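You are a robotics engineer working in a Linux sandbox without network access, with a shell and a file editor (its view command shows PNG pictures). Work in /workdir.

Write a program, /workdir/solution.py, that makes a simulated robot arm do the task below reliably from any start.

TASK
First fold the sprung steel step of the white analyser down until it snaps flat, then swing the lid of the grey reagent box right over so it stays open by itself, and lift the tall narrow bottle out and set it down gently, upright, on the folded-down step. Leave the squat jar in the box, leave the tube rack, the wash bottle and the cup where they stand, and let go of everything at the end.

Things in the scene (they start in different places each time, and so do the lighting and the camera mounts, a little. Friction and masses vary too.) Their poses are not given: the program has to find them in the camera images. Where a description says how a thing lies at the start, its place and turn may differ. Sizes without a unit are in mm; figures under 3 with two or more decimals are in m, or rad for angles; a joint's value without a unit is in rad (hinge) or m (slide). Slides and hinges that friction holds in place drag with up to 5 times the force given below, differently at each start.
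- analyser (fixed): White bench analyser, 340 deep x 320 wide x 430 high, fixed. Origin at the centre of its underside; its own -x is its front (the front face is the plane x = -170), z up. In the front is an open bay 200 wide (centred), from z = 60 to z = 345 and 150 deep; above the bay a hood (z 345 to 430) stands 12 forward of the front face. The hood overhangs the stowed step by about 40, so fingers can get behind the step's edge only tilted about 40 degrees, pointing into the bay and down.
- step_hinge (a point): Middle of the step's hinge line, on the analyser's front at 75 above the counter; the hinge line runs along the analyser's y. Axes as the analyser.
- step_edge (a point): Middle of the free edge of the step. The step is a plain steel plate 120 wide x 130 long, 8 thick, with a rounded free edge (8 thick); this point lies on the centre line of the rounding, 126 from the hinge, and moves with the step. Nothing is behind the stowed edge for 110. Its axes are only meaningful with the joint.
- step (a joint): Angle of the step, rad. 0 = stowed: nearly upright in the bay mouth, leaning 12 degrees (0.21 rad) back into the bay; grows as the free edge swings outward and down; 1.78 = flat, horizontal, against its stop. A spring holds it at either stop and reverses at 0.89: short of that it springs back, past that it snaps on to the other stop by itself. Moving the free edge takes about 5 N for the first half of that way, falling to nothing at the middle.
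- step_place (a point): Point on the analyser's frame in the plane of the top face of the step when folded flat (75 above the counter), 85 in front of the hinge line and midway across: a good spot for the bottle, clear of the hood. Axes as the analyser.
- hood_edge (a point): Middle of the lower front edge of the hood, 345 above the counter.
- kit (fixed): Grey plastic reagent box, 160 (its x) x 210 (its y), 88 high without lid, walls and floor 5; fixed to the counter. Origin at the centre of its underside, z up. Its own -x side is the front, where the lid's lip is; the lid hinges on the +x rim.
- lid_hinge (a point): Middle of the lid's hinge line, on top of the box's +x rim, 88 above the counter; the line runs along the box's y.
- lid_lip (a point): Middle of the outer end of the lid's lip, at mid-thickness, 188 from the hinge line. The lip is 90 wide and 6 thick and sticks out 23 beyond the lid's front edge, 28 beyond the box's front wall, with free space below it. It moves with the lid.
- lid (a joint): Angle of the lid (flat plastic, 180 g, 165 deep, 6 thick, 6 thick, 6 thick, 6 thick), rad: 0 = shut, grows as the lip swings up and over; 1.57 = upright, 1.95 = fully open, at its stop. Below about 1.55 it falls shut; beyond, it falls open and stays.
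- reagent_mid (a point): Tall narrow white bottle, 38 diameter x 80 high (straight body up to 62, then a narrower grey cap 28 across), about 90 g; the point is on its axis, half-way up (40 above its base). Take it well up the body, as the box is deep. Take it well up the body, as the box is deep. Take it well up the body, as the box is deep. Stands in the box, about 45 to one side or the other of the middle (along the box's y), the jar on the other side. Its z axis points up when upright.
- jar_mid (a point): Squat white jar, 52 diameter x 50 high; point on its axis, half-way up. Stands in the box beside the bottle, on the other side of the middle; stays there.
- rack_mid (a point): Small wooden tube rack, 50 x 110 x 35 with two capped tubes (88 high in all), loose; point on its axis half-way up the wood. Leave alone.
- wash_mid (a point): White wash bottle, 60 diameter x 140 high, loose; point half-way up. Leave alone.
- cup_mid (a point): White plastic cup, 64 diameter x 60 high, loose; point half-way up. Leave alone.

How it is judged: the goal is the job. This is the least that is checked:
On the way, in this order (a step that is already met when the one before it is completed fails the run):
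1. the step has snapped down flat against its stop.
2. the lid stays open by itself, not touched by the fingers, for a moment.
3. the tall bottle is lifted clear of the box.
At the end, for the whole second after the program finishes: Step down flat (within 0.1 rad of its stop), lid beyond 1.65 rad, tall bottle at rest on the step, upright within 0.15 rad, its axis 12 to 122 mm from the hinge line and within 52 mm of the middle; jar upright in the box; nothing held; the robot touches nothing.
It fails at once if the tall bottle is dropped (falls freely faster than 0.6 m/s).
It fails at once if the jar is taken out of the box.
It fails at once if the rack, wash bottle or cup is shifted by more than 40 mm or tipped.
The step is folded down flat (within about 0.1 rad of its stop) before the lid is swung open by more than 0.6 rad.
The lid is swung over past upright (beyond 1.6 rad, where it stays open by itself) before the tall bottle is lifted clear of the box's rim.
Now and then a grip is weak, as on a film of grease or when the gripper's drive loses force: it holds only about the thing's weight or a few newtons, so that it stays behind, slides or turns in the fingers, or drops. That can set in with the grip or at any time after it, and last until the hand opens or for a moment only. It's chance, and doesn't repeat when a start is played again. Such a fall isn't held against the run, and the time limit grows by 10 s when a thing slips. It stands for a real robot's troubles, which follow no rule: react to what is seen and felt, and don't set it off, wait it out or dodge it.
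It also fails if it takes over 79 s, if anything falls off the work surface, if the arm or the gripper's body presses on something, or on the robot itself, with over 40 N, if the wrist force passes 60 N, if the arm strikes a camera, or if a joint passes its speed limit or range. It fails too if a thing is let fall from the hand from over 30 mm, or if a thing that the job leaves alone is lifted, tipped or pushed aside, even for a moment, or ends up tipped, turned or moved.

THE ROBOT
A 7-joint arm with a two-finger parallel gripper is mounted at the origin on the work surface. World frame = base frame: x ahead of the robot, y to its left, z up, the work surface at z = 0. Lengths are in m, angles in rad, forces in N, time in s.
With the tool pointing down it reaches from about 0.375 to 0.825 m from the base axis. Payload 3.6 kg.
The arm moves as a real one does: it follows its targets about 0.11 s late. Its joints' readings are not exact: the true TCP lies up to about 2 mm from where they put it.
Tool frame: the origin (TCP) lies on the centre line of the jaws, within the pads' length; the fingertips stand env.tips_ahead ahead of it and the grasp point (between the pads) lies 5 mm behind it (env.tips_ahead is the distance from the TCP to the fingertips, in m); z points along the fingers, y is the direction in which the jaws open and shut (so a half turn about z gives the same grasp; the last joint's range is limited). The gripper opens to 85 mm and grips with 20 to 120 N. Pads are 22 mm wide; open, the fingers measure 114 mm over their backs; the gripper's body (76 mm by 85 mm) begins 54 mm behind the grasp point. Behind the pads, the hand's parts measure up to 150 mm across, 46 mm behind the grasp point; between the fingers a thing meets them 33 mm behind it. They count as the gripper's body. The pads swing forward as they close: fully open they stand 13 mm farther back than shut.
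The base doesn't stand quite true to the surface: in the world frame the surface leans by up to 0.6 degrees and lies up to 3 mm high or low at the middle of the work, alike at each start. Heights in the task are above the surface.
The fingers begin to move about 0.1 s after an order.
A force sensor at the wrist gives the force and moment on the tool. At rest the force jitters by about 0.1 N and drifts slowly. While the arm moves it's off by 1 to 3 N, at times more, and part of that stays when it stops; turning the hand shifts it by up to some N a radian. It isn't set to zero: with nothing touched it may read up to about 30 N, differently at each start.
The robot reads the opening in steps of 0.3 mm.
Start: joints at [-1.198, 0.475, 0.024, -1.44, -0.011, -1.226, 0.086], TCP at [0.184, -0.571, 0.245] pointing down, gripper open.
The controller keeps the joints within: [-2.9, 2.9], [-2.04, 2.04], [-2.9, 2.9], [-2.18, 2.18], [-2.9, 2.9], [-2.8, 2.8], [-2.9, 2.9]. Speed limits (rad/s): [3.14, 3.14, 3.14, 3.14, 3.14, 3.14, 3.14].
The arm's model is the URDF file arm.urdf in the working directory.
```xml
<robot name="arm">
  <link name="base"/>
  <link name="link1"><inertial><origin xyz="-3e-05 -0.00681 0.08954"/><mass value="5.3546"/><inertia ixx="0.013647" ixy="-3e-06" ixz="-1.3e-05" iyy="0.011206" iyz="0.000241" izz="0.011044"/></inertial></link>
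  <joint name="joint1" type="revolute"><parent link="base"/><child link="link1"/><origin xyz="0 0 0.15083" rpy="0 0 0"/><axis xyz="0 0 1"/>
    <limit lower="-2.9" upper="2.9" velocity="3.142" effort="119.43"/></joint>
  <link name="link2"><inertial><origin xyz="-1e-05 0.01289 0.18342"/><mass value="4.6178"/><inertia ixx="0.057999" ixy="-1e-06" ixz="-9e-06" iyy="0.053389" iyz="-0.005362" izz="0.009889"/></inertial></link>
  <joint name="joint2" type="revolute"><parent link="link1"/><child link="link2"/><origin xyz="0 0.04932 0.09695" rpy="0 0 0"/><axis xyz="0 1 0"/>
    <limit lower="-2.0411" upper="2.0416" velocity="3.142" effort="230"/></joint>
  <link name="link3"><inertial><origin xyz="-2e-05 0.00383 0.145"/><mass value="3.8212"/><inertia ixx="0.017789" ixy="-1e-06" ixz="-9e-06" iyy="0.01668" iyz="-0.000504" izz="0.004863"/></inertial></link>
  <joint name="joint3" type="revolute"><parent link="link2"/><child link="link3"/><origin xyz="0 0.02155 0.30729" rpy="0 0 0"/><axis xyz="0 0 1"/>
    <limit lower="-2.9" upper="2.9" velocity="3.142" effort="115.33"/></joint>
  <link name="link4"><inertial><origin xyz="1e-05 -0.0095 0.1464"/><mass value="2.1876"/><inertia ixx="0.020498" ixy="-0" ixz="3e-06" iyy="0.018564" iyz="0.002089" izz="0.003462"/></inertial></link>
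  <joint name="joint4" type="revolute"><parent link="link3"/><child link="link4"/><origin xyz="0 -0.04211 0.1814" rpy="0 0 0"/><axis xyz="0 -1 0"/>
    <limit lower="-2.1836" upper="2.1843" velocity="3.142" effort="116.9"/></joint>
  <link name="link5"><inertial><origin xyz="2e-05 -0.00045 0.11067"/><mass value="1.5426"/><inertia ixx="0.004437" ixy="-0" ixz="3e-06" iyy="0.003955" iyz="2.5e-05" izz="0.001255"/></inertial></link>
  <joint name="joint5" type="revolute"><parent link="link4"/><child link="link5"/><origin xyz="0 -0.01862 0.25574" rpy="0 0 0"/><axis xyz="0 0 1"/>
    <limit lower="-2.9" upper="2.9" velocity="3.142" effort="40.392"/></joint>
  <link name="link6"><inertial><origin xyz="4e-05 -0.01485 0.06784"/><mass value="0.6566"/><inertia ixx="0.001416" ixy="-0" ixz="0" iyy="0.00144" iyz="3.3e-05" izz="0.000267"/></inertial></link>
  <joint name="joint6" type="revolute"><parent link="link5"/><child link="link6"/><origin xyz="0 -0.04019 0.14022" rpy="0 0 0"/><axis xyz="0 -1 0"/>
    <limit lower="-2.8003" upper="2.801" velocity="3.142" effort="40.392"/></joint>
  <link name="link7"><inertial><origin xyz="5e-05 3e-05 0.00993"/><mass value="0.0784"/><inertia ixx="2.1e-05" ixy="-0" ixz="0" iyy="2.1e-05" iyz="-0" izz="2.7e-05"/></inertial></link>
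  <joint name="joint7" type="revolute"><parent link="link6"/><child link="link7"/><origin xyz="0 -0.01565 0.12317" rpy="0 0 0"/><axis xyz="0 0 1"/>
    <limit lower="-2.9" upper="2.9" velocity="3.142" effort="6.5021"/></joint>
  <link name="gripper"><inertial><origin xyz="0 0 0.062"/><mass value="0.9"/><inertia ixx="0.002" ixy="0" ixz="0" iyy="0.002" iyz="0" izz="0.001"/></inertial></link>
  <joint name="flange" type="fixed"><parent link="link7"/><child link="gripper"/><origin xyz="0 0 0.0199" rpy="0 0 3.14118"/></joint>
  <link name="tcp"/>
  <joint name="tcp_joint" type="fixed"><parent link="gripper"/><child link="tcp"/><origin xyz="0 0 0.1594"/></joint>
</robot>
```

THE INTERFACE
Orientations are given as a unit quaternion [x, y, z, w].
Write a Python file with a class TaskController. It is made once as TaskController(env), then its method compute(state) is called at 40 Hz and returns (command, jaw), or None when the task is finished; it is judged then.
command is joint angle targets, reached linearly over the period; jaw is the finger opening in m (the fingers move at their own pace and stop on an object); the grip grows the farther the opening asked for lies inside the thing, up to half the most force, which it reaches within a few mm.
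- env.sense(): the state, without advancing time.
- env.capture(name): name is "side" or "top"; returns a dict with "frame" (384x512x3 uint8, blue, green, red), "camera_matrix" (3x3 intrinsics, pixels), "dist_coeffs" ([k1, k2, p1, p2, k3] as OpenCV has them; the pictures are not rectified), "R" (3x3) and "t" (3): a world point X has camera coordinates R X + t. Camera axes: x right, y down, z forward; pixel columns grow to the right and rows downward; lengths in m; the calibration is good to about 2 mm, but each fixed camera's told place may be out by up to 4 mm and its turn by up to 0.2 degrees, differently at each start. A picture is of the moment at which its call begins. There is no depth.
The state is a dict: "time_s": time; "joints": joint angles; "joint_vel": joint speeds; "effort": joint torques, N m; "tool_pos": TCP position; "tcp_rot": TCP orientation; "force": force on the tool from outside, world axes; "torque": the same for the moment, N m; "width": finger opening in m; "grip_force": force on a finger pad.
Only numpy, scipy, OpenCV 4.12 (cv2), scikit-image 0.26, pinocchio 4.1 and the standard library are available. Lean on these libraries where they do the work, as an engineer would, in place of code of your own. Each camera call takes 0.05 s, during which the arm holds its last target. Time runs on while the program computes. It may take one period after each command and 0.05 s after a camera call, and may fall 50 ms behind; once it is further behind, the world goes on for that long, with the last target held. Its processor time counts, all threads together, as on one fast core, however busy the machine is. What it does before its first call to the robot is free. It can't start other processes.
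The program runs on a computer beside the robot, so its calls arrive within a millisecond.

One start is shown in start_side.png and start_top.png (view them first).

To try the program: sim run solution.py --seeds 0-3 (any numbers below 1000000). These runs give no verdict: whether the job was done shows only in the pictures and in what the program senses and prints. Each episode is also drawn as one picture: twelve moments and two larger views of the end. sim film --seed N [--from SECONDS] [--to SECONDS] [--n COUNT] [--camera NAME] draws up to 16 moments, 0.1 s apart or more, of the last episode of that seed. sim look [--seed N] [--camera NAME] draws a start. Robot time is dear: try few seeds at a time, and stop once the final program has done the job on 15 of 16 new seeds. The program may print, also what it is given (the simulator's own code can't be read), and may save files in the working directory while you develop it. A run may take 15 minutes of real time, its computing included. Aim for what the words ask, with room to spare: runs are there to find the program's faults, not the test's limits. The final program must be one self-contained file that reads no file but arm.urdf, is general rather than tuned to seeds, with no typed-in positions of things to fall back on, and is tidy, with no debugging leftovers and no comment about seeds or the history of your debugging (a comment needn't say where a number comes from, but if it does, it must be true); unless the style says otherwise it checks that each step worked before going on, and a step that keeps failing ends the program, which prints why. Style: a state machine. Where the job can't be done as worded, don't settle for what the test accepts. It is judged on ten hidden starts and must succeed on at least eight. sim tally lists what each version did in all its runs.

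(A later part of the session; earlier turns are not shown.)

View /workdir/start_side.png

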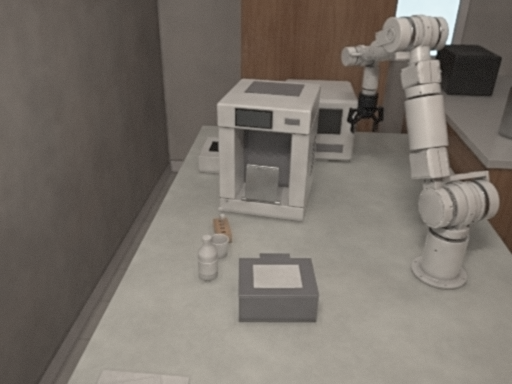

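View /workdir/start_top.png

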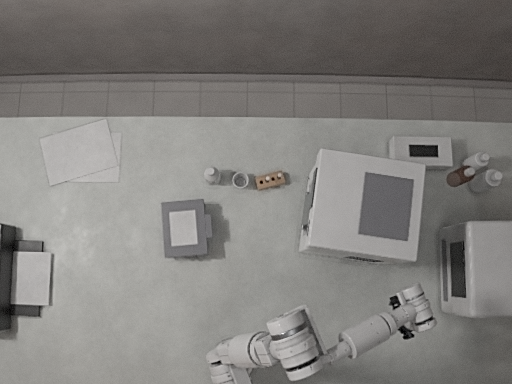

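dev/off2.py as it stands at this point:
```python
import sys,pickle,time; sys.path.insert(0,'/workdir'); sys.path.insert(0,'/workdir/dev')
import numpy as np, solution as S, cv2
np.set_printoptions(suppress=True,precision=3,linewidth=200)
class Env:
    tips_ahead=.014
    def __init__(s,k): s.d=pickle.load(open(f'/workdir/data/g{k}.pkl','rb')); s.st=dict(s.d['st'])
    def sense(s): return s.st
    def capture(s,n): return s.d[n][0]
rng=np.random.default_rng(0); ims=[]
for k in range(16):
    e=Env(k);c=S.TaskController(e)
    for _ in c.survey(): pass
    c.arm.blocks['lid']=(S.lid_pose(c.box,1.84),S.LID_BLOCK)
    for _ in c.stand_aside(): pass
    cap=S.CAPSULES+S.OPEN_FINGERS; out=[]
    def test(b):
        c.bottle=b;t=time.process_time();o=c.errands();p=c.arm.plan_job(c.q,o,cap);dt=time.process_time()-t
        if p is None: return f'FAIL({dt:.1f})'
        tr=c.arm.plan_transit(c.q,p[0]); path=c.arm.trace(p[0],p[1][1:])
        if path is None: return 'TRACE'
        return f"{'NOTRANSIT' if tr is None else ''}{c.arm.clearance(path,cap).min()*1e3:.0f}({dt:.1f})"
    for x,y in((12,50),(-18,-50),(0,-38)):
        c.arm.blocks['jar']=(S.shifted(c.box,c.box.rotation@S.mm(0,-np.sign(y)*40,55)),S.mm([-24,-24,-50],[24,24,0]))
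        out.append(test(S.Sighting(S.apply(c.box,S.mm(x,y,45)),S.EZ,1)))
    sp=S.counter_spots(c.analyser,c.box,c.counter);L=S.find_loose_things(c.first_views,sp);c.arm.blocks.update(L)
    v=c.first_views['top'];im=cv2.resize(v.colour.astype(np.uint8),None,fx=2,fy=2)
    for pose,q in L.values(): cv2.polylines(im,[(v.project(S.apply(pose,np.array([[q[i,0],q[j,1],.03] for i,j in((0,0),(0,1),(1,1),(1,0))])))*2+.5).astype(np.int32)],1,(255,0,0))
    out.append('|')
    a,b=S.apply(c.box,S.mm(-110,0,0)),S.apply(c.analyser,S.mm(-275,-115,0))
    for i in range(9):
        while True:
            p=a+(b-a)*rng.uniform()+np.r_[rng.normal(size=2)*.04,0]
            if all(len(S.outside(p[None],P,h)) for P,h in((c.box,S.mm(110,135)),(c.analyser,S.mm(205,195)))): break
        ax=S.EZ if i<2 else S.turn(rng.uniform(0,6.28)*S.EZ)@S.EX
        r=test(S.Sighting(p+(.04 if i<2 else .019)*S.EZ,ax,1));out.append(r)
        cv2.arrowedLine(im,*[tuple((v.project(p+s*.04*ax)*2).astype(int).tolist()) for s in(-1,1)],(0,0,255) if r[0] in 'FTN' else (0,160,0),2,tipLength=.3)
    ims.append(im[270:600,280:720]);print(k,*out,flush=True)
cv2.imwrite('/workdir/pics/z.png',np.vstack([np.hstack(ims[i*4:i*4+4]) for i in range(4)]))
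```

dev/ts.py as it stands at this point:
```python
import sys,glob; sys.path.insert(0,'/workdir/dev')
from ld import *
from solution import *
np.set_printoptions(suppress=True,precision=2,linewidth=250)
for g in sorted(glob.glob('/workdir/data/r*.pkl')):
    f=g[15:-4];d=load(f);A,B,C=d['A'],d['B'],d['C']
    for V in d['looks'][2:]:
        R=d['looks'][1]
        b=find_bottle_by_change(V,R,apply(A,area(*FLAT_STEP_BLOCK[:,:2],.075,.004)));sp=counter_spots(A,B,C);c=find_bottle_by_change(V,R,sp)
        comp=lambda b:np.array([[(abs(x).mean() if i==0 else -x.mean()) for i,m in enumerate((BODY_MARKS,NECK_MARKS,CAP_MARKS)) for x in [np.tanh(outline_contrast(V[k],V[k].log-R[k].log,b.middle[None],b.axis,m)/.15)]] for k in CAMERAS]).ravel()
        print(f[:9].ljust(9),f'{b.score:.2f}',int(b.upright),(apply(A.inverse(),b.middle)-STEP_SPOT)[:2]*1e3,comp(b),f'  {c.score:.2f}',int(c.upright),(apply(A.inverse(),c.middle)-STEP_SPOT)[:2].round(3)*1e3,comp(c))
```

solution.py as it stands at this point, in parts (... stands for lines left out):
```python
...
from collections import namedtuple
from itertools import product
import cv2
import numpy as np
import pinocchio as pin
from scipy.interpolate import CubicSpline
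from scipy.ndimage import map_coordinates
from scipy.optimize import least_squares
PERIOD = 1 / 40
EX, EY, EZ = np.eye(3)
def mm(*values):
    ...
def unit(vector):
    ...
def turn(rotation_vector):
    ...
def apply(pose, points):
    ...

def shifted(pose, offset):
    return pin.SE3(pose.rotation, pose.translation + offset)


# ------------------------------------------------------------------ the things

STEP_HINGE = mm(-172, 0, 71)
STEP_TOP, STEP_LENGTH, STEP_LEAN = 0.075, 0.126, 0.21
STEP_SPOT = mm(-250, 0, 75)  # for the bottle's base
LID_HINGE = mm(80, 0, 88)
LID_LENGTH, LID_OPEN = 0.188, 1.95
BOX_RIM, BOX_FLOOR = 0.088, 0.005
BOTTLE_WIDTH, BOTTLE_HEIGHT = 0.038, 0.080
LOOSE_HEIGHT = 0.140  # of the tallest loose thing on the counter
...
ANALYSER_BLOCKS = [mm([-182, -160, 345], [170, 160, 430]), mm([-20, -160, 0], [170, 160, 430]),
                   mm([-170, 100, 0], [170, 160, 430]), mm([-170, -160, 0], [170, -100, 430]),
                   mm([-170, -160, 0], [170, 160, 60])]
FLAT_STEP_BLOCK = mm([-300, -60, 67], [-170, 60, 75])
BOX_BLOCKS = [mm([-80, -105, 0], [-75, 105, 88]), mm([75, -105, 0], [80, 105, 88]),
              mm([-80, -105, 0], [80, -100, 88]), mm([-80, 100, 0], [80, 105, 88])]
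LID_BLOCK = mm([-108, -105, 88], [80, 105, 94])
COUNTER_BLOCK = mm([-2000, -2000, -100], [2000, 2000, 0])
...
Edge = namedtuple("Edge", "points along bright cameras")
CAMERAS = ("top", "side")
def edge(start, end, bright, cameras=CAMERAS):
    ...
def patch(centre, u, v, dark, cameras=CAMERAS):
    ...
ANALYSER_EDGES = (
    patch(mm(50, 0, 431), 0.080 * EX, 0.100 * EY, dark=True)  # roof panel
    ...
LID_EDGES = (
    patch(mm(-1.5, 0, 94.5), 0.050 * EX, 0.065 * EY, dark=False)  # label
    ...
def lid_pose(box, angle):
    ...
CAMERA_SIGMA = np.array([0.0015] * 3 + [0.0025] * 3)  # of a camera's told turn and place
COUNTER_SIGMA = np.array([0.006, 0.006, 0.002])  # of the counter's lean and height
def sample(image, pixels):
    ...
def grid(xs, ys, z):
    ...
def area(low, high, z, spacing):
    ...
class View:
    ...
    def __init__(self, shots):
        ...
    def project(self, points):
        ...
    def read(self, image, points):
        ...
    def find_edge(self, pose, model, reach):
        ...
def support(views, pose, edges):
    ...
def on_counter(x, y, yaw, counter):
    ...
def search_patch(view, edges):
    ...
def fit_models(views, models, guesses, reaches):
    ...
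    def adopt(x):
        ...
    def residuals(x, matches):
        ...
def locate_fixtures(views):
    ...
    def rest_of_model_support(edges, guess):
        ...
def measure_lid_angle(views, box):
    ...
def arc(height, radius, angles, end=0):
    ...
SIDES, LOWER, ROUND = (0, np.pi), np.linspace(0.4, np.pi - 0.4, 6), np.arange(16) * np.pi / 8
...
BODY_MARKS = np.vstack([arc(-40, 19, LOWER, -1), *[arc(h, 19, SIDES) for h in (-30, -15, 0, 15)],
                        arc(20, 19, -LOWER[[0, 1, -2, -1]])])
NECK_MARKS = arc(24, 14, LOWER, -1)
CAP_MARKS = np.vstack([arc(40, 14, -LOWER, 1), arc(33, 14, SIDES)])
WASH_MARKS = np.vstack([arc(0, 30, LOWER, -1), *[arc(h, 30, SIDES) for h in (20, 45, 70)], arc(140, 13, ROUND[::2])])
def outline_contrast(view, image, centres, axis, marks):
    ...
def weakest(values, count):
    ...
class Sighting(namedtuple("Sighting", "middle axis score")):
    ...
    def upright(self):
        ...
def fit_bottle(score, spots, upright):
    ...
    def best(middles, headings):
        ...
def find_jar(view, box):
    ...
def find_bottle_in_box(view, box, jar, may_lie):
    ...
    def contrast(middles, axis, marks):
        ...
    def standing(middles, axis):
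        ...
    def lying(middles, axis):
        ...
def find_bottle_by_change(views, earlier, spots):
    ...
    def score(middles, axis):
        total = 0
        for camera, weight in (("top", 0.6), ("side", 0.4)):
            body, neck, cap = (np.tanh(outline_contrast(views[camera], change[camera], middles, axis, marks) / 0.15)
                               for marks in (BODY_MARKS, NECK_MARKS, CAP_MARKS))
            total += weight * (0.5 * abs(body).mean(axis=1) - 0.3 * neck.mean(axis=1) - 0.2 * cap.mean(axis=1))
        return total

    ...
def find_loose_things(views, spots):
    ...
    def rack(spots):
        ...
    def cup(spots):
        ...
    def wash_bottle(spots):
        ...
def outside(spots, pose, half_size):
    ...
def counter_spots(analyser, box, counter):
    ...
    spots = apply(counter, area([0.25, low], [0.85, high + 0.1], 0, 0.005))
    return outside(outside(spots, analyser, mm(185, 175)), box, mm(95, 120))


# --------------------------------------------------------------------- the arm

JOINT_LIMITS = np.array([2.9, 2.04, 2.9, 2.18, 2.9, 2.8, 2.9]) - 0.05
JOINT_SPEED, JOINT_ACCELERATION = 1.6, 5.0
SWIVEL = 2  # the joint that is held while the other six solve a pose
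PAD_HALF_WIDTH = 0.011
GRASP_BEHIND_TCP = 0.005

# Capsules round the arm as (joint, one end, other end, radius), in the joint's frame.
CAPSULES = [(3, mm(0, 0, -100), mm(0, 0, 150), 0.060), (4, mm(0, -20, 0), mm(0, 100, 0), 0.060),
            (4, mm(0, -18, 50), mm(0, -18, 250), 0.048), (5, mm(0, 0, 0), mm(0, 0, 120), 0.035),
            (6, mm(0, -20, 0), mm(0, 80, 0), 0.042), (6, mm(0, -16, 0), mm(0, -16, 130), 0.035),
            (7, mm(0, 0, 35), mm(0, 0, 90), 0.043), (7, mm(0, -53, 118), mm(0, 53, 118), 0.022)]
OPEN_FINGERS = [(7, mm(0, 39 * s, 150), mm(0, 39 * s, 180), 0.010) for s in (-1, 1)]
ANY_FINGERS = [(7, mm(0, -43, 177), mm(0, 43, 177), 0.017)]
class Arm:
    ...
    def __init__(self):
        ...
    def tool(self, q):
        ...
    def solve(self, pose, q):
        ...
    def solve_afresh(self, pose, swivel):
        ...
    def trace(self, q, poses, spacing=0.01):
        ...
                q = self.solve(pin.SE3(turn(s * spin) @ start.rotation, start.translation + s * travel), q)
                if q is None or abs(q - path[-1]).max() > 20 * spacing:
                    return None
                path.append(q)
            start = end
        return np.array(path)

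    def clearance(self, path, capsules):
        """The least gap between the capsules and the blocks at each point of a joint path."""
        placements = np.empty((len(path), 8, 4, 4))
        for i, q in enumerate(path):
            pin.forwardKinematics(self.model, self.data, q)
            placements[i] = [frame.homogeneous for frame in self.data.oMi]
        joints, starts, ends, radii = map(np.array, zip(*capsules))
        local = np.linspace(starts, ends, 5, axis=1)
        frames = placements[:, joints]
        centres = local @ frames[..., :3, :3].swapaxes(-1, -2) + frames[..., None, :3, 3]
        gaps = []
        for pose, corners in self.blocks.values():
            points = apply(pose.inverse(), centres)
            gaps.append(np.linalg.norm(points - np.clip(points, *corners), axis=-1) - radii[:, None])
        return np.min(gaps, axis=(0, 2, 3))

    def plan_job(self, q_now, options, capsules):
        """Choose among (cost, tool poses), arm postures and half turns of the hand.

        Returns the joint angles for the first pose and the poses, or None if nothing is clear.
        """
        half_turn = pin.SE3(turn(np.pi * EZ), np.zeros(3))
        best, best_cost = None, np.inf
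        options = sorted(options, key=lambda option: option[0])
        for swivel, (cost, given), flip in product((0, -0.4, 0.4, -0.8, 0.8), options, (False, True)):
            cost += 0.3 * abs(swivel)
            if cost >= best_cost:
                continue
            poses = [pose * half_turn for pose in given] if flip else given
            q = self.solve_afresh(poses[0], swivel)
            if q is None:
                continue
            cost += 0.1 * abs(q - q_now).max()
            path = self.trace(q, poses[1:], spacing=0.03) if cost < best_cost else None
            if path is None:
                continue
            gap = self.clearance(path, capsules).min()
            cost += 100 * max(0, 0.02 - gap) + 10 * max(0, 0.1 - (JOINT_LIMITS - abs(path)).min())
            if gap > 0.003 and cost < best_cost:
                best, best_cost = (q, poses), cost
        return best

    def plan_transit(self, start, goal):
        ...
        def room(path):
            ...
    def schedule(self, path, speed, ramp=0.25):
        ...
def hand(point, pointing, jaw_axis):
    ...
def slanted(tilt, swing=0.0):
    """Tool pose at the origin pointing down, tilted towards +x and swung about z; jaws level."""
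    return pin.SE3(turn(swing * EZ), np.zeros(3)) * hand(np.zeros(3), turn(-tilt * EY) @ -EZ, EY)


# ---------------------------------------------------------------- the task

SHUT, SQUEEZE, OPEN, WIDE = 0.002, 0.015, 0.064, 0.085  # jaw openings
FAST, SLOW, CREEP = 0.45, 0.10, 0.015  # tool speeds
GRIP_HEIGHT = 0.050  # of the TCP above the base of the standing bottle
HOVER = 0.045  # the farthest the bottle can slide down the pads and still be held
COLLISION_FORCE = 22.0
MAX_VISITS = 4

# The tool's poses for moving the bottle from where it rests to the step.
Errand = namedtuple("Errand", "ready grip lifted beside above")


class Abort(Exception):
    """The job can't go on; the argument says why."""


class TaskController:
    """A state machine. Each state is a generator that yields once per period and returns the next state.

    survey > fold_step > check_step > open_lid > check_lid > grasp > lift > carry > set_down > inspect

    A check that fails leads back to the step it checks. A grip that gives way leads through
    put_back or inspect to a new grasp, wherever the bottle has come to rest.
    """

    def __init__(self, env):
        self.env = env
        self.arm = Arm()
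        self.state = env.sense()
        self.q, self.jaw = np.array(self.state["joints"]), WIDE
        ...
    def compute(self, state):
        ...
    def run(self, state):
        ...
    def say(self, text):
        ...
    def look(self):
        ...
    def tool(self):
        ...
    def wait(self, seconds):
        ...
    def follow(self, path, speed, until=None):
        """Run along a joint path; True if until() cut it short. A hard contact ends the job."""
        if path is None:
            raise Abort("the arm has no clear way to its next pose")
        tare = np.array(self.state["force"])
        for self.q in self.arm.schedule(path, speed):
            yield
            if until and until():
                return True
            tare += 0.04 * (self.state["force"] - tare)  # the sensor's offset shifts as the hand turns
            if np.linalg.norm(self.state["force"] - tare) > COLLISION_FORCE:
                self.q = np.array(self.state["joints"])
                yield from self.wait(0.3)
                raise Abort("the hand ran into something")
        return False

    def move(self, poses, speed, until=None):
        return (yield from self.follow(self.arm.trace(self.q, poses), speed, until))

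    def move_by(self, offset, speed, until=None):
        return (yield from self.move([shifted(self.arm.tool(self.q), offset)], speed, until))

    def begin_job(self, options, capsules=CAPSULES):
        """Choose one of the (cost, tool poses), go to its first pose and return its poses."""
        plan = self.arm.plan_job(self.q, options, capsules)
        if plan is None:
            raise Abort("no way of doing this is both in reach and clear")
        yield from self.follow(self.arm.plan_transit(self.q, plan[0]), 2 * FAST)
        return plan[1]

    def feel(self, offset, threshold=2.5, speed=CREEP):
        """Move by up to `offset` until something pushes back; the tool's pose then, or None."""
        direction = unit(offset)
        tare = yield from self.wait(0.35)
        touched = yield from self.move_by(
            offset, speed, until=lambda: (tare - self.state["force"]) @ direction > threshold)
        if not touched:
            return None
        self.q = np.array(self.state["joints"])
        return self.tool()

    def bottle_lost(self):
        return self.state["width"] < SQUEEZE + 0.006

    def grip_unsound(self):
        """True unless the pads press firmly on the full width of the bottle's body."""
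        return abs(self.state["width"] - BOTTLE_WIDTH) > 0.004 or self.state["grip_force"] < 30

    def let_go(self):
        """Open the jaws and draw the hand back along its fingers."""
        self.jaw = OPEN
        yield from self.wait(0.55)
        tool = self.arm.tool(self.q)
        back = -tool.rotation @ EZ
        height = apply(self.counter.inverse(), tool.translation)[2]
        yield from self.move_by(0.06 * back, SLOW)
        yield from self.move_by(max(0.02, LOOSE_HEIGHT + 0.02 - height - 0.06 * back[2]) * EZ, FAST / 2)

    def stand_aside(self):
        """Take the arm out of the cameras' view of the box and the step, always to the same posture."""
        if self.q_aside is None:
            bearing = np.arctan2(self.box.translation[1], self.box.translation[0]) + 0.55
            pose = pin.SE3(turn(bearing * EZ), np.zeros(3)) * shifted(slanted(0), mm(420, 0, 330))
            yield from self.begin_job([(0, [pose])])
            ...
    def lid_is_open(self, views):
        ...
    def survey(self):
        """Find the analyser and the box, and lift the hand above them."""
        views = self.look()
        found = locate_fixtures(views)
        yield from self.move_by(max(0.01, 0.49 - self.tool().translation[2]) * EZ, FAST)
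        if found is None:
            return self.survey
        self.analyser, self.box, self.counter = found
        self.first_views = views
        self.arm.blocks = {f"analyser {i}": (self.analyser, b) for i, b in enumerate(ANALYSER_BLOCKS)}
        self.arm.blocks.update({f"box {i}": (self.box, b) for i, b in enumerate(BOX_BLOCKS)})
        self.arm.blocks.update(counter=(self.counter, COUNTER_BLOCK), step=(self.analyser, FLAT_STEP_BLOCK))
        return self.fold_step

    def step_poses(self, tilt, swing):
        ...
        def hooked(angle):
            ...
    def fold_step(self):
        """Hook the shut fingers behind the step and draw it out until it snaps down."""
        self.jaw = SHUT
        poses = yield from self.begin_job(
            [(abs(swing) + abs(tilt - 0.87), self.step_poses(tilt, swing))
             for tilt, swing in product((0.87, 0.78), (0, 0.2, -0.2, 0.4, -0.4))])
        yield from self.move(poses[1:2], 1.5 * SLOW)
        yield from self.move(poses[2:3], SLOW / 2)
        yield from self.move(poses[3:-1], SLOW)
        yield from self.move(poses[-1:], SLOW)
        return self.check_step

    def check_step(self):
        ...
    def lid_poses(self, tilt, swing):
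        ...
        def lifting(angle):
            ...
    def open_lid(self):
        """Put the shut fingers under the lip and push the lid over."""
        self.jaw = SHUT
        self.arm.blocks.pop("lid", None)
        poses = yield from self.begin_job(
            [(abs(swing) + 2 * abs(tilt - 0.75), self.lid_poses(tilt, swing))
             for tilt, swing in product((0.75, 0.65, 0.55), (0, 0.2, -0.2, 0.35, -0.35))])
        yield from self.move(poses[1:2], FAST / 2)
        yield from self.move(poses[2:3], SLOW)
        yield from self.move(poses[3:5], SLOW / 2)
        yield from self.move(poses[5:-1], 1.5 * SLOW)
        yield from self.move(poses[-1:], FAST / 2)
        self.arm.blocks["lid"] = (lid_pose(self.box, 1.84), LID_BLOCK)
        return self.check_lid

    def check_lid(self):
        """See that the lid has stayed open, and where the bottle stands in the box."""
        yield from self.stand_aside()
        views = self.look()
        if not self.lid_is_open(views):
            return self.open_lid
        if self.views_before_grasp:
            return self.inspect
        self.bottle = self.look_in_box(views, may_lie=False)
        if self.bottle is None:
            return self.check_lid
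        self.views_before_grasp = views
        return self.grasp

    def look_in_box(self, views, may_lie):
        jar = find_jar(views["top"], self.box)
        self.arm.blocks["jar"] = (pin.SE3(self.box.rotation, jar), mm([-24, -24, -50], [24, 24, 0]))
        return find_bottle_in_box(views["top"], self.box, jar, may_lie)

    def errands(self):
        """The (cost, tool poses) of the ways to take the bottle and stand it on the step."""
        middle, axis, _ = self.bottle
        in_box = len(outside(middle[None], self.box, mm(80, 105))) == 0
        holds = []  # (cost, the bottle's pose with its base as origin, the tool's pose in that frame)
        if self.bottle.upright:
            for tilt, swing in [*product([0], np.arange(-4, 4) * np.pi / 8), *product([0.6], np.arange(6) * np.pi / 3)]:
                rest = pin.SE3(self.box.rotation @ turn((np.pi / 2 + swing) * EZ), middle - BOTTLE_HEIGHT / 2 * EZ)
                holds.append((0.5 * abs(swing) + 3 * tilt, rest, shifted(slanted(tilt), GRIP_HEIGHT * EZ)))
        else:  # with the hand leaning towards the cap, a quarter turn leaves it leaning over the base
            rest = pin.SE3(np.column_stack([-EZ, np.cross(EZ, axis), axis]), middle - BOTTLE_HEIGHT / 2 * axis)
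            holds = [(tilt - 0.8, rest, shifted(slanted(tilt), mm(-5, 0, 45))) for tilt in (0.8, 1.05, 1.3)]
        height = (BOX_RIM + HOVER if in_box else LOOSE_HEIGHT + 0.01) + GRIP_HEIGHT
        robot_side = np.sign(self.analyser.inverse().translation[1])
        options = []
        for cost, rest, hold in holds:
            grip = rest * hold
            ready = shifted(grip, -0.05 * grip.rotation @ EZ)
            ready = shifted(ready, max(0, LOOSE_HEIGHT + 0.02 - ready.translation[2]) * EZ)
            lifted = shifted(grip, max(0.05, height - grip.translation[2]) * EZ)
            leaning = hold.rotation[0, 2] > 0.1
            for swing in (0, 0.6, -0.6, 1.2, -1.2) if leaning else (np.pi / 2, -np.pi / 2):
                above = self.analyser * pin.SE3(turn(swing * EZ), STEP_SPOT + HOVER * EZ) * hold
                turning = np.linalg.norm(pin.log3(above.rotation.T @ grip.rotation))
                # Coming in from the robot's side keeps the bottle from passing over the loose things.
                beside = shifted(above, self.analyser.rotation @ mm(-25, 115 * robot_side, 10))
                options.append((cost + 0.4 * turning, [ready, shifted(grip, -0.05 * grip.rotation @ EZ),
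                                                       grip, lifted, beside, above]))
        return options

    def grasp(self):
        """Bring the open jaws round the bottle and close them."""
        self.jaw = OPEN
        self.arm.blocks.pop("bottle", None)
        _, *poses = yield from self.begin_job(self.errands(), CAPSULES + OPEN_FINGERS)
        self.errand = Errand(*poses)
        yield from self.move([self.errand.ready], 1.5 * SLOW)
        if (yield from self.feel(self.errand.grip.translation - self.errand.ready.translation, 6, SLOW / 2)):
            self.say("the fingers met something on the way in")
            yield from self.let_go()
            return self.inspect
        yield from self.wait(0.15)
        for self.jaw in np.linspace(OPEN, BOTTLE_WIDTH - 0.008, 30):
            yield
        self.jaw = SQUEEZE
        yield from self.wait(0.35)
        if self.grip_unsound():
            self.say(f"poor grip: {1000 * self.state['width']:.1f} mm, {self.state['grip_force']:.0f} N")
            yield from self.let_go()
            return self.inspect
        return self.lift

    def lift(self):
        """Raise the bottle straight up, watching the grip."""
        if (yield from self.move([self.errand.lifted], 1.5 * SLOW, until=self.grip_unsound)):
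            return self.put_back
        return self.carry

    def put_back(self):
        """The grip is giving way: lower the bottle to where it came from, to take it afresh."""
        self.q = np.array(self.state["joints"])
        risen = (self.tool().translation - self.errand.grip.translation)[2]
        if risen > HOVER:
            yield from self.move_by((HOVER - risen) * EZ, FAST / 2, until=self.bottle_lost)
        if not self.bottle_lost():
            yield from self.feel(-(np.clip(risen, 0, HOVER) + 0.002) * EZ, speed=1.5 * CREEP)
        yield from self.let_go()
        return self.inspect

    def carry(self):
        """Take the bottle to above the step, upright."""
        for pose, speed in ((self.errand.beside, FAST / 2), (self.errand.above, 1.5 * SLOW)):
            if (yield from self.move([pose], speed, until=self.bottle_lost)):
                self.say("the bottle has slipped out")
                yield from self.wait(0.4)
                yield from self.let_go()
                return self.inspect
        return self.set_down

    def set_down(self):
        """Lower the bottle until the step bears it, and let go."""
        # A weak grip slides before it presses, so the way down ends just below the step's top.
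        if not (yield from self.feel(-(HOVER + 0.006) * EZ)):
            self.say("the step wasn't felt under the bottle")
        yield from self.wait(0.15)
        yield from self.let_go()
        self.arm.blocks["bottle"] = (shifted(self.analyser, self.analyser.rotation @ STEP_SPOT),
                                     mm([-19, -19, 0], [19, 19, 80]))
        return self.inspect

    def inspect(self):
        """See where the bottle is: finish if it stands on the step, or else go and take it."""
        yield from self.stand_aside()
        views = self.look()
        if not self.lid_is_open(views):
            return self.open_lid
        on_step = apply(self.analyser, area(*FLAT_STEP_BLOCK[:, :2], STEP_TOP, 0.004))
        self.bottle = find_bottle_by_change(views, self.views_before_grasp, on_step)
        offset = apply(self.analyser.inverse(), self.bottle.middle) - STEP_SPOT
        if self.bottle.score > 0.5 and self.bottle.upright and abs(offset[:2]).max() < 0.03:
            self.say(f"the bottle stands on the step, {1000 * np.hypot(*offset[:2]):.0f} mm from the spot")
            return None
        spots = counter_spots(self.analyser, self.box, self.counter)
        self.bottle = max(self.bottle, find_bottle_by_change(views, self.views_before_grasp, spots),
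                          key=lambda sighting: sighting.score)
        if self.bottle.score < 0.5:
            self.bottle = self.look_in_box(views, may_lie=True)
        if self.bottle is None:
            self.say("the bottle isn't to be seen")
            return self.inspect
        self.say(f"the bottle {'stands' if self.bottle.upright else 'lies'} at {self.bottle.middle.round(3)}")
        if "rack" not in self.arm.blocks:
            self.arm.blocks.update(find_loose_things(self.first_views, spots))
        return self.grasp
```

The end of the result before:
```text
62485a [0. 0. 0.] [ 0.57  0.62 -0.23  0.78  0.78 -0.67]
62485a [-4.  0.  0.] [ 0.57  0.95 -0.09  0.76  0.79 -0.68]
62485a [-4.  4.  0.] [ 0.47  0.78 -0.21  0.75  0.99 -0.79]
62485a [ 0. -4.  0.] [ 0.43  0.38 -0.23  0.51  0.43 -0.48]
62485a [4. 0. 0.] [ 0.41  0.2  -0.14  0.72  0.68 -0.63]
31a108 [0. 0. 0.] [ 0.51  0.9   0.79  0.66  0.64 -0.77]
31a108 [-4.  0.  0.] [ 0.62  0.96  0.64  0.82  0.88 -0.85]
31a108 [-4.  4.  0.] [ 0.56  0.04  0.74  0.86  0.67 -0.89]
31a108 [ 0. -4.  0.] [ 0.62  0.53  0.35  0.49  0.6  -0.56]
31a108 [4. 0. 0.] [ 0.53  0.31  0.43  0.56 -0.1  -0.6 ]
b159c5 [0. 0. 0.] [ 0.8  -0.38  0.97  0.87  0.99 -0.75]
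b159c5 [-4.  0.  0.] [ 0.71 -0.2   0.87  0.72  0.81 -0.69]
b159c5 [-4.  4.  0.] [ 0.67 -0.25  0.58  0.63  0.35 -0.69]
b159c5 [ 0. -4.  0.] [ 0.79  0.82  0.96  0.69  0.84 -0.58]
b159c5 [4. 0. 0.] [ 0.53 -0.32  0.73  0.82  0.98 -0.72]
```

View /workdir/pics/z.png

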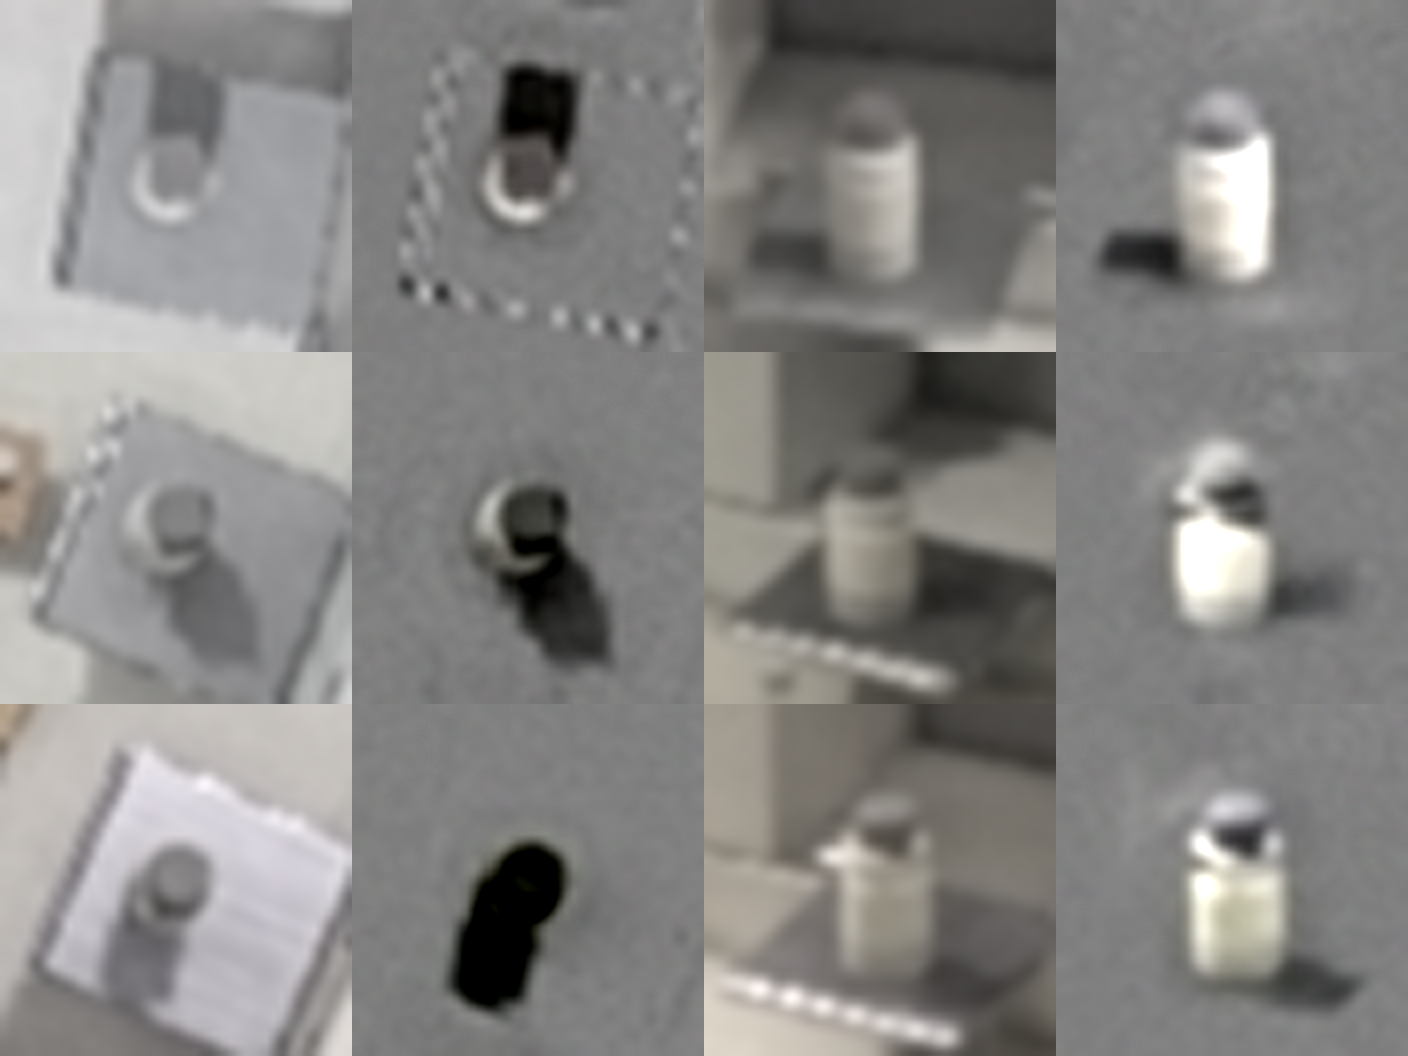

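```bash
cd /workdir; python3 - <<'E'
s=open('solution.py').read()
def rep(a,b,n=1):
    global s
    assert s.count(a)==n,(a,s.count(a))
    s=s.replace(a,b)
def between(a,b,new):
    global s
    i=s.index(a); j=s.index(b,i) if b else len(s)
    s=s[:i]+new+s[j:]
rep("""        for camera, weight in (("top", 0.6), ("side", 0.4)):
""","""        for camera, weight in (("top", 0.55), ("side", 0.45)):
""")
rep("total += weight * (0.5 * abs(body).mean(axis=1) - 0.3 * neck.mean(axis=1) - 0.2 * cap.mean(axis=1))",
    "total += weight * (0.5 * abs(body).mean(axis=1) - 0.35 * neck.mean(axis=1) + 0.15 * abs(cap).mean(axis=1))")
# clearance with a block left out
rep("def clearance(self, path, capsules):","def clearance(self, path, capsules, ignored=None):")
rep("""        for pose, corners in self.blocks.values():
""","""        for pose, corners in (block for name, block in self.blocks.items() if name != ignored):
""")
rep("def plan_job(self, q_now, options, capsules):","def plan_job(self, q_now, options, capsules, ignored=None):")
rep("gap = self.clearance(path, capsules).min()","gap = self.clearance(path, capsules, ignored).min()")
rep("def begin_job(self, options, capsules=CAPSULES):","def begin_job(self, options, capsules=CAPSULES, handled=None):")
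rep("self.arm.plan_job(self.q, options, capsules)","self.arm.plan_job(self.q, options, capsules, ignored=handled)")
rep('''        self.arm.blocks.pop("lid", None)\n''',"")
rep("(0, 0.2, -0.2, 0.35, -0.35))])","(0, 0.2, -0.2, 0.35, -0.35))], handled=\"lid\")")
rep("self.arm.blocks.update(counter=(self.counter, COUNTER_BLOCK), step=(self.analyser, FLAT_STEP_BLOCK))",
    "self.arm.blocks.update(counter=(self.counter, COUNTER_BLOCK), step=(self.analyser, FLAT_STEP_BLOCK),\n                               lid=(self.box, LID_BLOCK))")
rep("2 * FAST","TRANSIT",2)
rep("FAST / 2","BRISK",s.count("FAST / 2")); rep("1.5 * SLOW","STEADY",s.count("1.5 * SLOW")); rep("SLOW / 2","GENTLE",s.count("SLOW / 2"))
rep("FAST, SLOW, CREEP = 0.45, 0.10, 0.015  # tool speeds","TRANSIT, BRISK, STEADY, SLOW, GENTLE, CREEP = 0.6, 0.225, 0.15, 0.10, 0.05, 0.015  # tool speeds")
rep("yield from self.move_by(max(0.01, 0.49 - self.tool().translation[2]) * EZ, FAST)","yield from self.move_by(max(0.01, ANALYSER_HEIGHT + 0.06 - self.tool().translation[2]) * EZ, TRANSIT)")
rep("STEP_HINGE = mm","ANALYSER_HEIGHT = 0.430\nSTEP_HINGE = mm")
rep("JOINT_SPEED, JOINT_ACCELERATION = 1.6, 5.0","JOINT_SPEED, JOINT_ACCELERATION = 1.4, 4.0")
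rep("MAX_VISITS = 4","MAX_VISITS = 5")
rep("GRASP_BEHIND_TCP = 0.005\n","")
rep("""        tare = np.array(self.state["force"])
""","""        tare, load = np.array(self.state["force"]), np.zeros(3)
""")
rep("""            if np.linalg.norm(self.state["force"] - tare) > COLLISION_FORCE:
""","""            load += 0.5 * (self.state["force"] - tare - load)
            if np.linalg.norm(load) > COLLISION_FORCE:
""")
between("    def feel(","    def grip_unsound",'''    def feel(self, offset, threshold=2.5, speed=CREEP):
        """Move by up to `offset` until something pushes back; the tool's pose then, or None.

        A push counts only if it lasts once the arm has stopped, for the sensor errs in motion.
        """
        goal = shifted(self.arm.tool(self.q), offset)
        tare = yield from self.wait(0.35)

        def push(force):
            return (tare - force) @ unit(offset)

        for _ in range(MAX_VISITS):
            if not (yield from self.move([goal], speed,
                                         lambda: push(self.state["force"]) > threshold or self.bottle_lost())):
                return None
            self.q = np.array(self.state["joints"])
            if self.bottle_lost():
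                return None
            if push((yield from self.wait(0.15))) > 0.8 * threshold:
                break
        return self.tool()

    def bottle_lost(self):
        return self.jaw == SQUEEZE and self.state["width"] < SQUEEZE + 0.006

''')
rep('''        return abs(self.state["width"] - BOTTLE_WIDTH) > 0.004 or self.state["grip_force"] < 30
''','''        return not self.on_body() or self.state["grip_force"] < 30
''')
rep('''    def grip_unsound(self):
        """True unless the pads press firmly on the full width of the bottle's body."""
''','''    def on_body(self):
        return abs(self.state["width"] - BOTTLE_WIDTH) < 0.004

    def grip_unsound(self):
''')
between("    def errands(","    def lift(",'''    def holds(self):
        """Ways to hold the bottle: (cost, pose of its base, the hand's tilt from its axis, TCP in its frame)."""
        middle, axis, _ = self.bottle
        base = middle - BOTTLE_HEIGHT / 2 * axis
        if self.bottle.upright:
            stances = [*product([0], np.arange(-4, 4) * np.pi / 8), *product([0.6], np.arange(-3, 3) * np.pi / 3)]
            return [(0.5 * abs(swing) + 3 * tilt, pin.SE3(self.box.rotation @ turn((np.pi / 2 + swing) * EZ), base),
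                     tilt, GRIP_HEIGHT * EZ) for tilt, swing in stances]
        rest = pin.SE3(np.column_stack([-EZ, np.cross(EZ, axis), axis]), base)
        return [(0.5 * tilt, rest, tilt, mm(-5, 0, 45 if tilt < 1.5 else 36)) for tilt in (0.8, 1.05, 1.3, 1.57, 1.9, 2.25)]

    def destinations(self, tilt):
        """Where a bottle held at this tilt can be put: (cost, pose of its base, offset to come in from)."""
        found = []
        if tilt < 1.5:
            # Coming in from the robot's side keeps the bottle from passing over the loose things.
            robot_side = np.sign(self.analyser.inverse().translation[1])
            way_in = self.analyser.rotation @ mm(-25, 115 * robot_side, 10)
            found += [(0, self.analyser * pin.SE3(turn(swing * EZ), STEP_SPOT), way_in)
                      for swing in ((0, 0.6, -0.6, 1.2, -1.2) if tilt else (np.pi / 2, -np.pi / 2))]
        if tilt > 1.2:  # too awkward, perhaps, to stand up in one go: lay it on the open counter first
            spot = (apply(self.box, mm(-80, 0, 19)) + apply(self.analyser, mm(-290, 0, 19))) / 2
            spot[:2] *= np.clip(0.5 / np.linalg.norm(spot[:2]), 0.9, 1.1)
            for heading in (0, 0.8, -0.8):
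                axis = turn(heading * EZ) @ EX
                rest = pin.SE3(np.column_stack([-EZ, np.cross(EZ, axis), axis]), spot - BOTTLE_HEIGHT / 2 * axis)
                found.append((3, rest, 0.1 * EZ))
        return found

    def errands(self):
        """The (cost, tool poses) of the ways to move the bottle: a pose overhead, then those of an Errand."""
        in_box = len(outside(self.bottle.middle[None], self.box, mm(80, 105))) == 0
        height = (BOX_RIM + HOVER if in_box else LOOSE_HEIGHT + 0.01) + GRIP_HEIGHT
        options = []
        for cost, rest, tilt, point in self.holds():
            hold = shifted(slanted(tilt), point)
            grip = rest * hold
            ready = shifted(grip, -0.05 * grip.rotation @ EZ)
            overhead = shifted(ready, max(0, LOOSE_HEIGHT + 0.02 - ready.translation[2]) * EZ)
            lifted = shifted(grip, max(0.05, height - grip.translation[2]) * EZ)
            for extra, destination, way_in in self.destinations(tilt):
                above = shifted(destination * hold, HOVER * EZ)
                turning = np.linalg.norm(pin.log3(above.rotation.T @ grip.rotation))
                options.append((cost + extra + 0.4 * turning,
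                                [overhead, ready, grip, lifted, shifted(above, way_in), above]))
        return options

    def reach(self):
        """Bring the open jaws round the bottle."""
        self.jaw = OPEN
        self.arm.blocks.pop("bottle", None)
        _, *poses = yield from self.begin_job(self.errands(), CAPSULES + OPEN_FINGERS)
        self.errand = Errand(*poses)
        yield from self.move([self.errand.ready], STEADY)
        if (yield from self.feel(self.errand.grip.translation - self.errand.ready.translation, 6, GENTLE)):
            self.say("the fingers met something on the way in")
            return self.let_go
        return self.grip

    def grip(self):
        """Close the jaws, and check that they press firmly on the bottle's body."""
        for self.jaw in np.linspace(OPEN, BOTTLE_WIDTH - 0.008, 32):
            yield
        self.jaw = SQUEEZE
        yield from self.wait(0.35)
        if not self.grip_unsound():
            return self.lift
        self.say(f"poor grip: {1000 * self.state['width']:.1f} mm, {self.state['grip_force']:.0f} N")
        if not self.on_body():
            return self.let_go
        self.jaw = OPEN
        yield from self.wait(0.5)
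        return self.grip

''')
between("    def put_back(","    def inspect(",'''    def put_back(self):
        """The grip is giving way: lower the bottle to where it came from, to take it afresh."""
        self.q = np.array(self.state["joints"])
        risen = (self.tool().translation - self.errand.grip.translation)[2]
        if risen > HOVER:
            yield from self.move_by((HOVER - risen) * EZ, BRISK, until=self.bottle_lost)
        yield from self.feel(-(np.clip(risen, 0, HOVER) + 0.002) * EZ)
        return self.let_go

    def carry(self):
        """Take the bottle to above its place."""
        for pose, speed in ((self.errand.beside, BRISK), (self.errand.above, STEADY)):
            if (yield from self.move([pose], speed, until=self.bottle_lost)):
                self.say("the bottle has slipped out")
                yield from self.wait(0.4)
                return self.let_go
        return self.set_down

    def set_down(self):
        """Lower the bottle until it is borne."""
        # A weak grip slides before it presses, so the way down ends a little past the expected height.
        if not (yield from self.feel(-(HOVER + 0.006) * EZ)):
            self.say("no support was felt under the bottle")
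        return self.let_go

    def let_go(self):
        """Open the jaws and draw the hand back along its fingers, and up."""
        self.jaw = OPEN
        yield from self.wait(0.55)
        tool = self.arm.tool(self.q)
        back = shifted(tool, -0.06 * tool.rotation @ EZ)
        yield from self.move([back], SLOW)
        # High enough to clear the loose things, and the bottle if it stands on the step.
        yield from self.move_by(max(0.01, STEP_TOP + BOTTLE_HEIGHT + 0.05 - back.translation[2]) * EZ, BRISK)
        return self.inspect

''')
rep('''        self.arm.blocks.pop("bottle", None)\n''',"")
rep('''    def let_go(self):
        """Open the jaws and draw the hand back along its fingers."""
        self.jaw = OPEN
        yield from self.wait(0.55)
        tool = self.arm.tool(self.q)
        back = -tool.rotation @ EZ
        height = apply(self.counter.inverse(), tool.translation)[2]
        yield from self.move_by(0.06 * back, SLOW)
        yield from self.move_by(max(0.02, LOOSE_HEIGHT + 0.02 - height - 0.06 * back[2]) * EZ, BRISK)

''',"")
rep("return self.grasp","return self.reach",2)
rep("""    survey > fold_step > check_step > open_lid > check_lid > grasp > lift > carry > set_down > inspect

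    A check that fails leads back to the step it checks. A grip that gives way leads through
    put_back or inspect to a new grasp, wherever the bottle has come to rest.
""","""    survey > fold_step > check_step > open_lid > check_lid
           > reach > grip > lift > carry > set_down > let_go > inspect

    A check that fails leads back to the step it checks. A grip that gives way leads, by put_back
    or let_go, to inspect, which finds where the bottle has come to rest and reaches for it again.
""")
rep("abs(offset[:2]).max() < 0.03:","abs(offset[:2]).max() < 0.036:")
rep("""        self.bottle = max(self.bottle, find_bottle_by_change(views, self.views_before_grasp, spots),
""","""        in_sight = outside(spots, self.analyser, mm(300, 60))  # not under the step
        self.bottle = max(self.bottle, find_bottle_by_change(views, self.views_before_grasp, in_sight),
""")
open('solution.py','w').write(s)
E
sed -i 's/sp=counter_spots(A,B,C);/sp=outside(counter_spots(A,B,C),A,mm(300,60));/' dev/ts.py
sed -i "s/{c.arm.clearance(path,cap).min()\*1e3:.0f}/{'R' if p[1][-1].translation[2]<.1 else ''}{c.arm.clearance(path,cap).min()*1e3:.0f}/; s/(0,160,0),2/(255,0,0) if r[0]=='R' else (0,160,0),2/" dev/off2.py
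python3 - <<'E'
s=open('/workdir/dev/off2.py').read()
s=s.replace("    ims.append","    out.append('| second:')\n    out+=[test(S.Sighting(S.apply(r,.04*S.EZ),r.rotation[:,2],1)) for _,r,_ in c.destinations(2)]\n    ims.append")
open('/workdir/dev/off2.py','w').write(s)
E
export OMP_NUM_THREADS=1; python3 dev/ts.py | cut -c1-150 & python3 dev/off2.py > dev/o2.txt; wait; cat dev/o2.txt
```

```text
0863aa    0.75 1 [-3.3   1.13] [0.6  0.91 0.69 0.79 0.99 0.33]   0.21 0 [-46.   9.] [ 0.11  0.62  0.26  0.09 -0.02  0.02]
0bb981    0.88 1 [-9.31  0.49] [0.86 0.9  0.01 0.83 0.99 0.95]   0.22 0 [-603.   10.] [ 0.28  0.45 -0.15  0.07  0.06  0.03]
24478.648 0.89 1 [-7.1  -0.52] [0.81 0.97 0.17 0.82 0.99 0.97]   0.30 0 [51. 91.] [0.26 0.71 0.3  0.1  0.08 0.36]
24478.746 0.81 1 [-4.95 -4.43] [0.71 0.79 0.17 0.81 0.99 0.7 ]   0.24 0 [ 38. -59.] [ 0.13  0.91  0.05  0.07 -0.06  0.03]
24479.136 0.79 1 [-10.14   3.14] [ 0.69  0.79 -0.27  0.85  0.99  0.63]   0.26 0 [17. 62.] [ 0.17  0.49  0.49  0.21  0.11 -0.11]
31a108    0.79 1 [-3.22 -0.21] [ 0.64  0.98  0.71  0.79  0.86 -0.84]   0.28 0 [ 4. 59.] [ 0.14  0.85 -0.09  0.05  0.01  0.1 ]
35bebb    0.14 1 [83.8  37.87] [ 0.07 -0.   -0.03  0.19  0.3  -0.21]   0.33 0 [-536. -133.] [ 0.24  0.59  0.38  0.2   0.32 -0.05]
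62485a    0.22 0 [-31.29 -39.04] [ 0.25  0.65  0.02  0.08 -0.01  0.04]   0.29 0 [-572. -334.] [ 0.1   0.98 -0.07  0.03  0.03  0.01]
62485a    0.77 1 [-4.43  0.95] [ 0.56  0.94 -0.14  0.76  0.94 -0.7 ]   0.36 1 [ 3. 56.] [0.65 0.06 0.19 0.14 0.58 0.26]
6ee368    0.18 0 [-30.09 -27.88] [ 0.23  0.24 -0.05  0.11  0.15 -0.08]   0.26 0 [-498.   22.] [ 0.17  0.64  0.    0.09  0.12 -0.05]
6ee368    0.78 1 [-4.36  0.76] [0.75 0.88 0.41 0.78 1.   0.03]   0.24 0 [-5. 57.] [ 0.12  0.67 -0.36  0.07  0.02  0.06]
831362    0.12 0 [-14.75   2.81] [ 0.13  0.09 -0.07  0.12  0.13  0.03]   0.72 0 [-186. -224.] [0.67 0.99 0.95 0.24 0.96 0.91]
8f60c4    0.74 1 [-13.82 -50.21] [ 0.73  0.83 -0.26  0.58  0.99  0.46]   0.33 0 [  2. -79.] [0.19 0.96 0.45 0.15 0.05 0.08]
9e6197    0.83 1 [-4.33  0.61] [0.73 0.95 0.72 0.76 0.99 0.11]   0.31 0 [-636. -352.] [ 0.19  0.98  0.06  0.05 -0.02  0.01]
a8063c    0.14 0 [51.24  4.19] [ 0.14  0.25 -0.01  0.1   0.07  0.01]   0.34 0 [-267. -380.] [ 0.15  0.99 -0.14  0.04  0.01  0.47]
b159c5    0.80 1 [-0.99 -4.32] [ 0.83  0.83  0.96  0.69  0.82 -0.56]   0.34 0 [  4. -74.] [ 0.2   0.94  0.05  0.14  0.08 -0.05]
d0852f    0.78 1 [-1.34 -2.47] [ 0.83  0.65  0.91  0.68  0.95 -0.71]   0.28 0 [ -0. -72.] [ 0.16  0.93 -0.    0.08  0.02 -0.01]
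d77c98    0.13 1 [63.92 -4.73] [0.15 0.12 0.08 0.09 0.13 0.06]   0.71 0 [  16. -141.] [0.59 0.95 0.88 0.74 0.7  0.17]
0 9(0.5) 7(0.4) 16(0.1) | 26(0.0) 25(0.0) 13(0.6) 14(0.6) 12(0.5) 11(0.5) 14(0.7) 13(0.5) 13(0.2) | second: 13(0.4) 13(0.4) 13(0.7)
1 9(0.6) 7(0.3) 16(0.1) | 20(0.0) 26(0.0) 13(0.4) 13(0.5) 6(0.3) R13(0.7) 13(0.4) 13(0.3) FAIL(0.7) | second: 13(0.3) 13(0.4) 13(0.5)
2 9(0.7) 7(0.3) 16(0.1) | 15(0.1) 26(0.0) R13(1.1) 13(0.4) 14(0.9) 13(0.7) FAIL(1.7) 13(0.4) R13(1.4) | second: 14(0.3) 14(0.4) 14(0.5)
3 9(0.8) 7(0.5) 16(0.2) | 26(0.0) 26(0.0) 13(0.5) 13(0.7) FAIL(0.8) R13(0.7) 13(0.2) 13(0.4) 13(0.5) | second: 13(0.3) 13(0.4) 13(0.5)
4 9(0.6) 7(0.3) 16(0.1) | 25(0.3) 16(0.3) R10(0.8) 13(0.5) R4(0.5) 13(0.6) FAIL(0.9) 13(0.3) 13(0.6) | second: 13(0.4) 14(0.4) 13(0.5)
5 9(0.5) 7(0.3) 16(0.1) | 5(1.0) 26(0.0) 13(0.2) FAIL(0.9) 14(0.4) 13(0.4) 13(0.5) 14(0.4) FAIL(0.5) | second: 13(0.3) 14(0.4) 13(0.5)
6 9(0.6) 7(0.3) 16(0.1) | 22(0.0) 26(0.0) 10(0.4) FAIL(0.7) 13(0.6) 13(0.4) 14(0.2) R14(0.2) 13(0.6) | second: 14(0.4) 14(0.4) 14(0.5)
7 9(0.5) 7(0.3) 16(0.1) | 26(0.0) 5(0.5) R13(0.9) 13(0.4) 13(0.6) R3(0.7) FAIL(0.7) R13(0.6) 12(0.6) | second: 14(0.3) 14(0.4) 14(0.7)
8 9(1.1) 7(0.4) 16(0.1) | FAIL(1.0) 26(0.0) 13(0.4) FAIL(0.6) FAIL(0.6) R5(0.5) 13(0.6) 13(0.5) FAIL(0.4) | second: 14(0.4) 13(0.6) 13(0.7)
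9 9(0.5) 7(0.3) 16(0.1) | 26(0.0) 26(0.0) R12(0.6) R13(0.8) 13(0.3) 13(0.6) 13(0.4) 13(0.5) R13(0.6) | second: 14(0.3) 14(0.4) 13(0.5)
10 9(0.4) 7(0.4) 16(0.1) | 25(0.0) 26(0.0) R13(0.8) 7(0.3) 13(1.3) FAIL(1.4) 13(1.3) 13(0.3) R14(0.9) | second: 13(0.4) 13(0.5) 13(0.5)
11 9(0.7) 7(0.5) 16(0.3) | 26(0.0) 22(0.0) 13(0.9) 2(0.7) 13(0.4) 12(0.6) 13(0.2) 13(0.2) 13(0.4) | second: 14(0.5) 14(0.7) 13(1.0)
12 9(0.6) 7(0.2) 16(0.1) | 19(0.1) 26(0.2) 13(0.2) FAIL(0.6) R13(0.2) 5(0.4) 13(0.2) 13(0.4) 13(0.5) | second: 13(0.4) 13(0.4) 5(0.5)
13 9(0.6) 7(0.5) 16(0.1) | 26(0.0) 18(0.2) R12(0.6) 13(0.6) 13(0.2) 13(0.7) 13(0.5) 13(0.2) 13(0.2) | second: 13(0.3) 14(0.4) 13(0.5)
14 9(0.6) 7(0.3) 16(0.1) | 19(0.0) 21(0.0) 13(0.4) 13(0.3) 13(0.5) FAIL(0.5) 13(0.4) FAIL(0.8) FAIL(0.8) | second: 14(0.4) 14(0.4) 14(0.5)
15 9(0.5) 7(0.3) 16(0.1) | 26(0.0) 26(0.0) 13(0.6) 13(0.6) 13(0.1) 14(0.3) 13(0.4) 13(0.6) R13(0.7) | second: 14(0.4) 14(0.4) 14(0.5)
```

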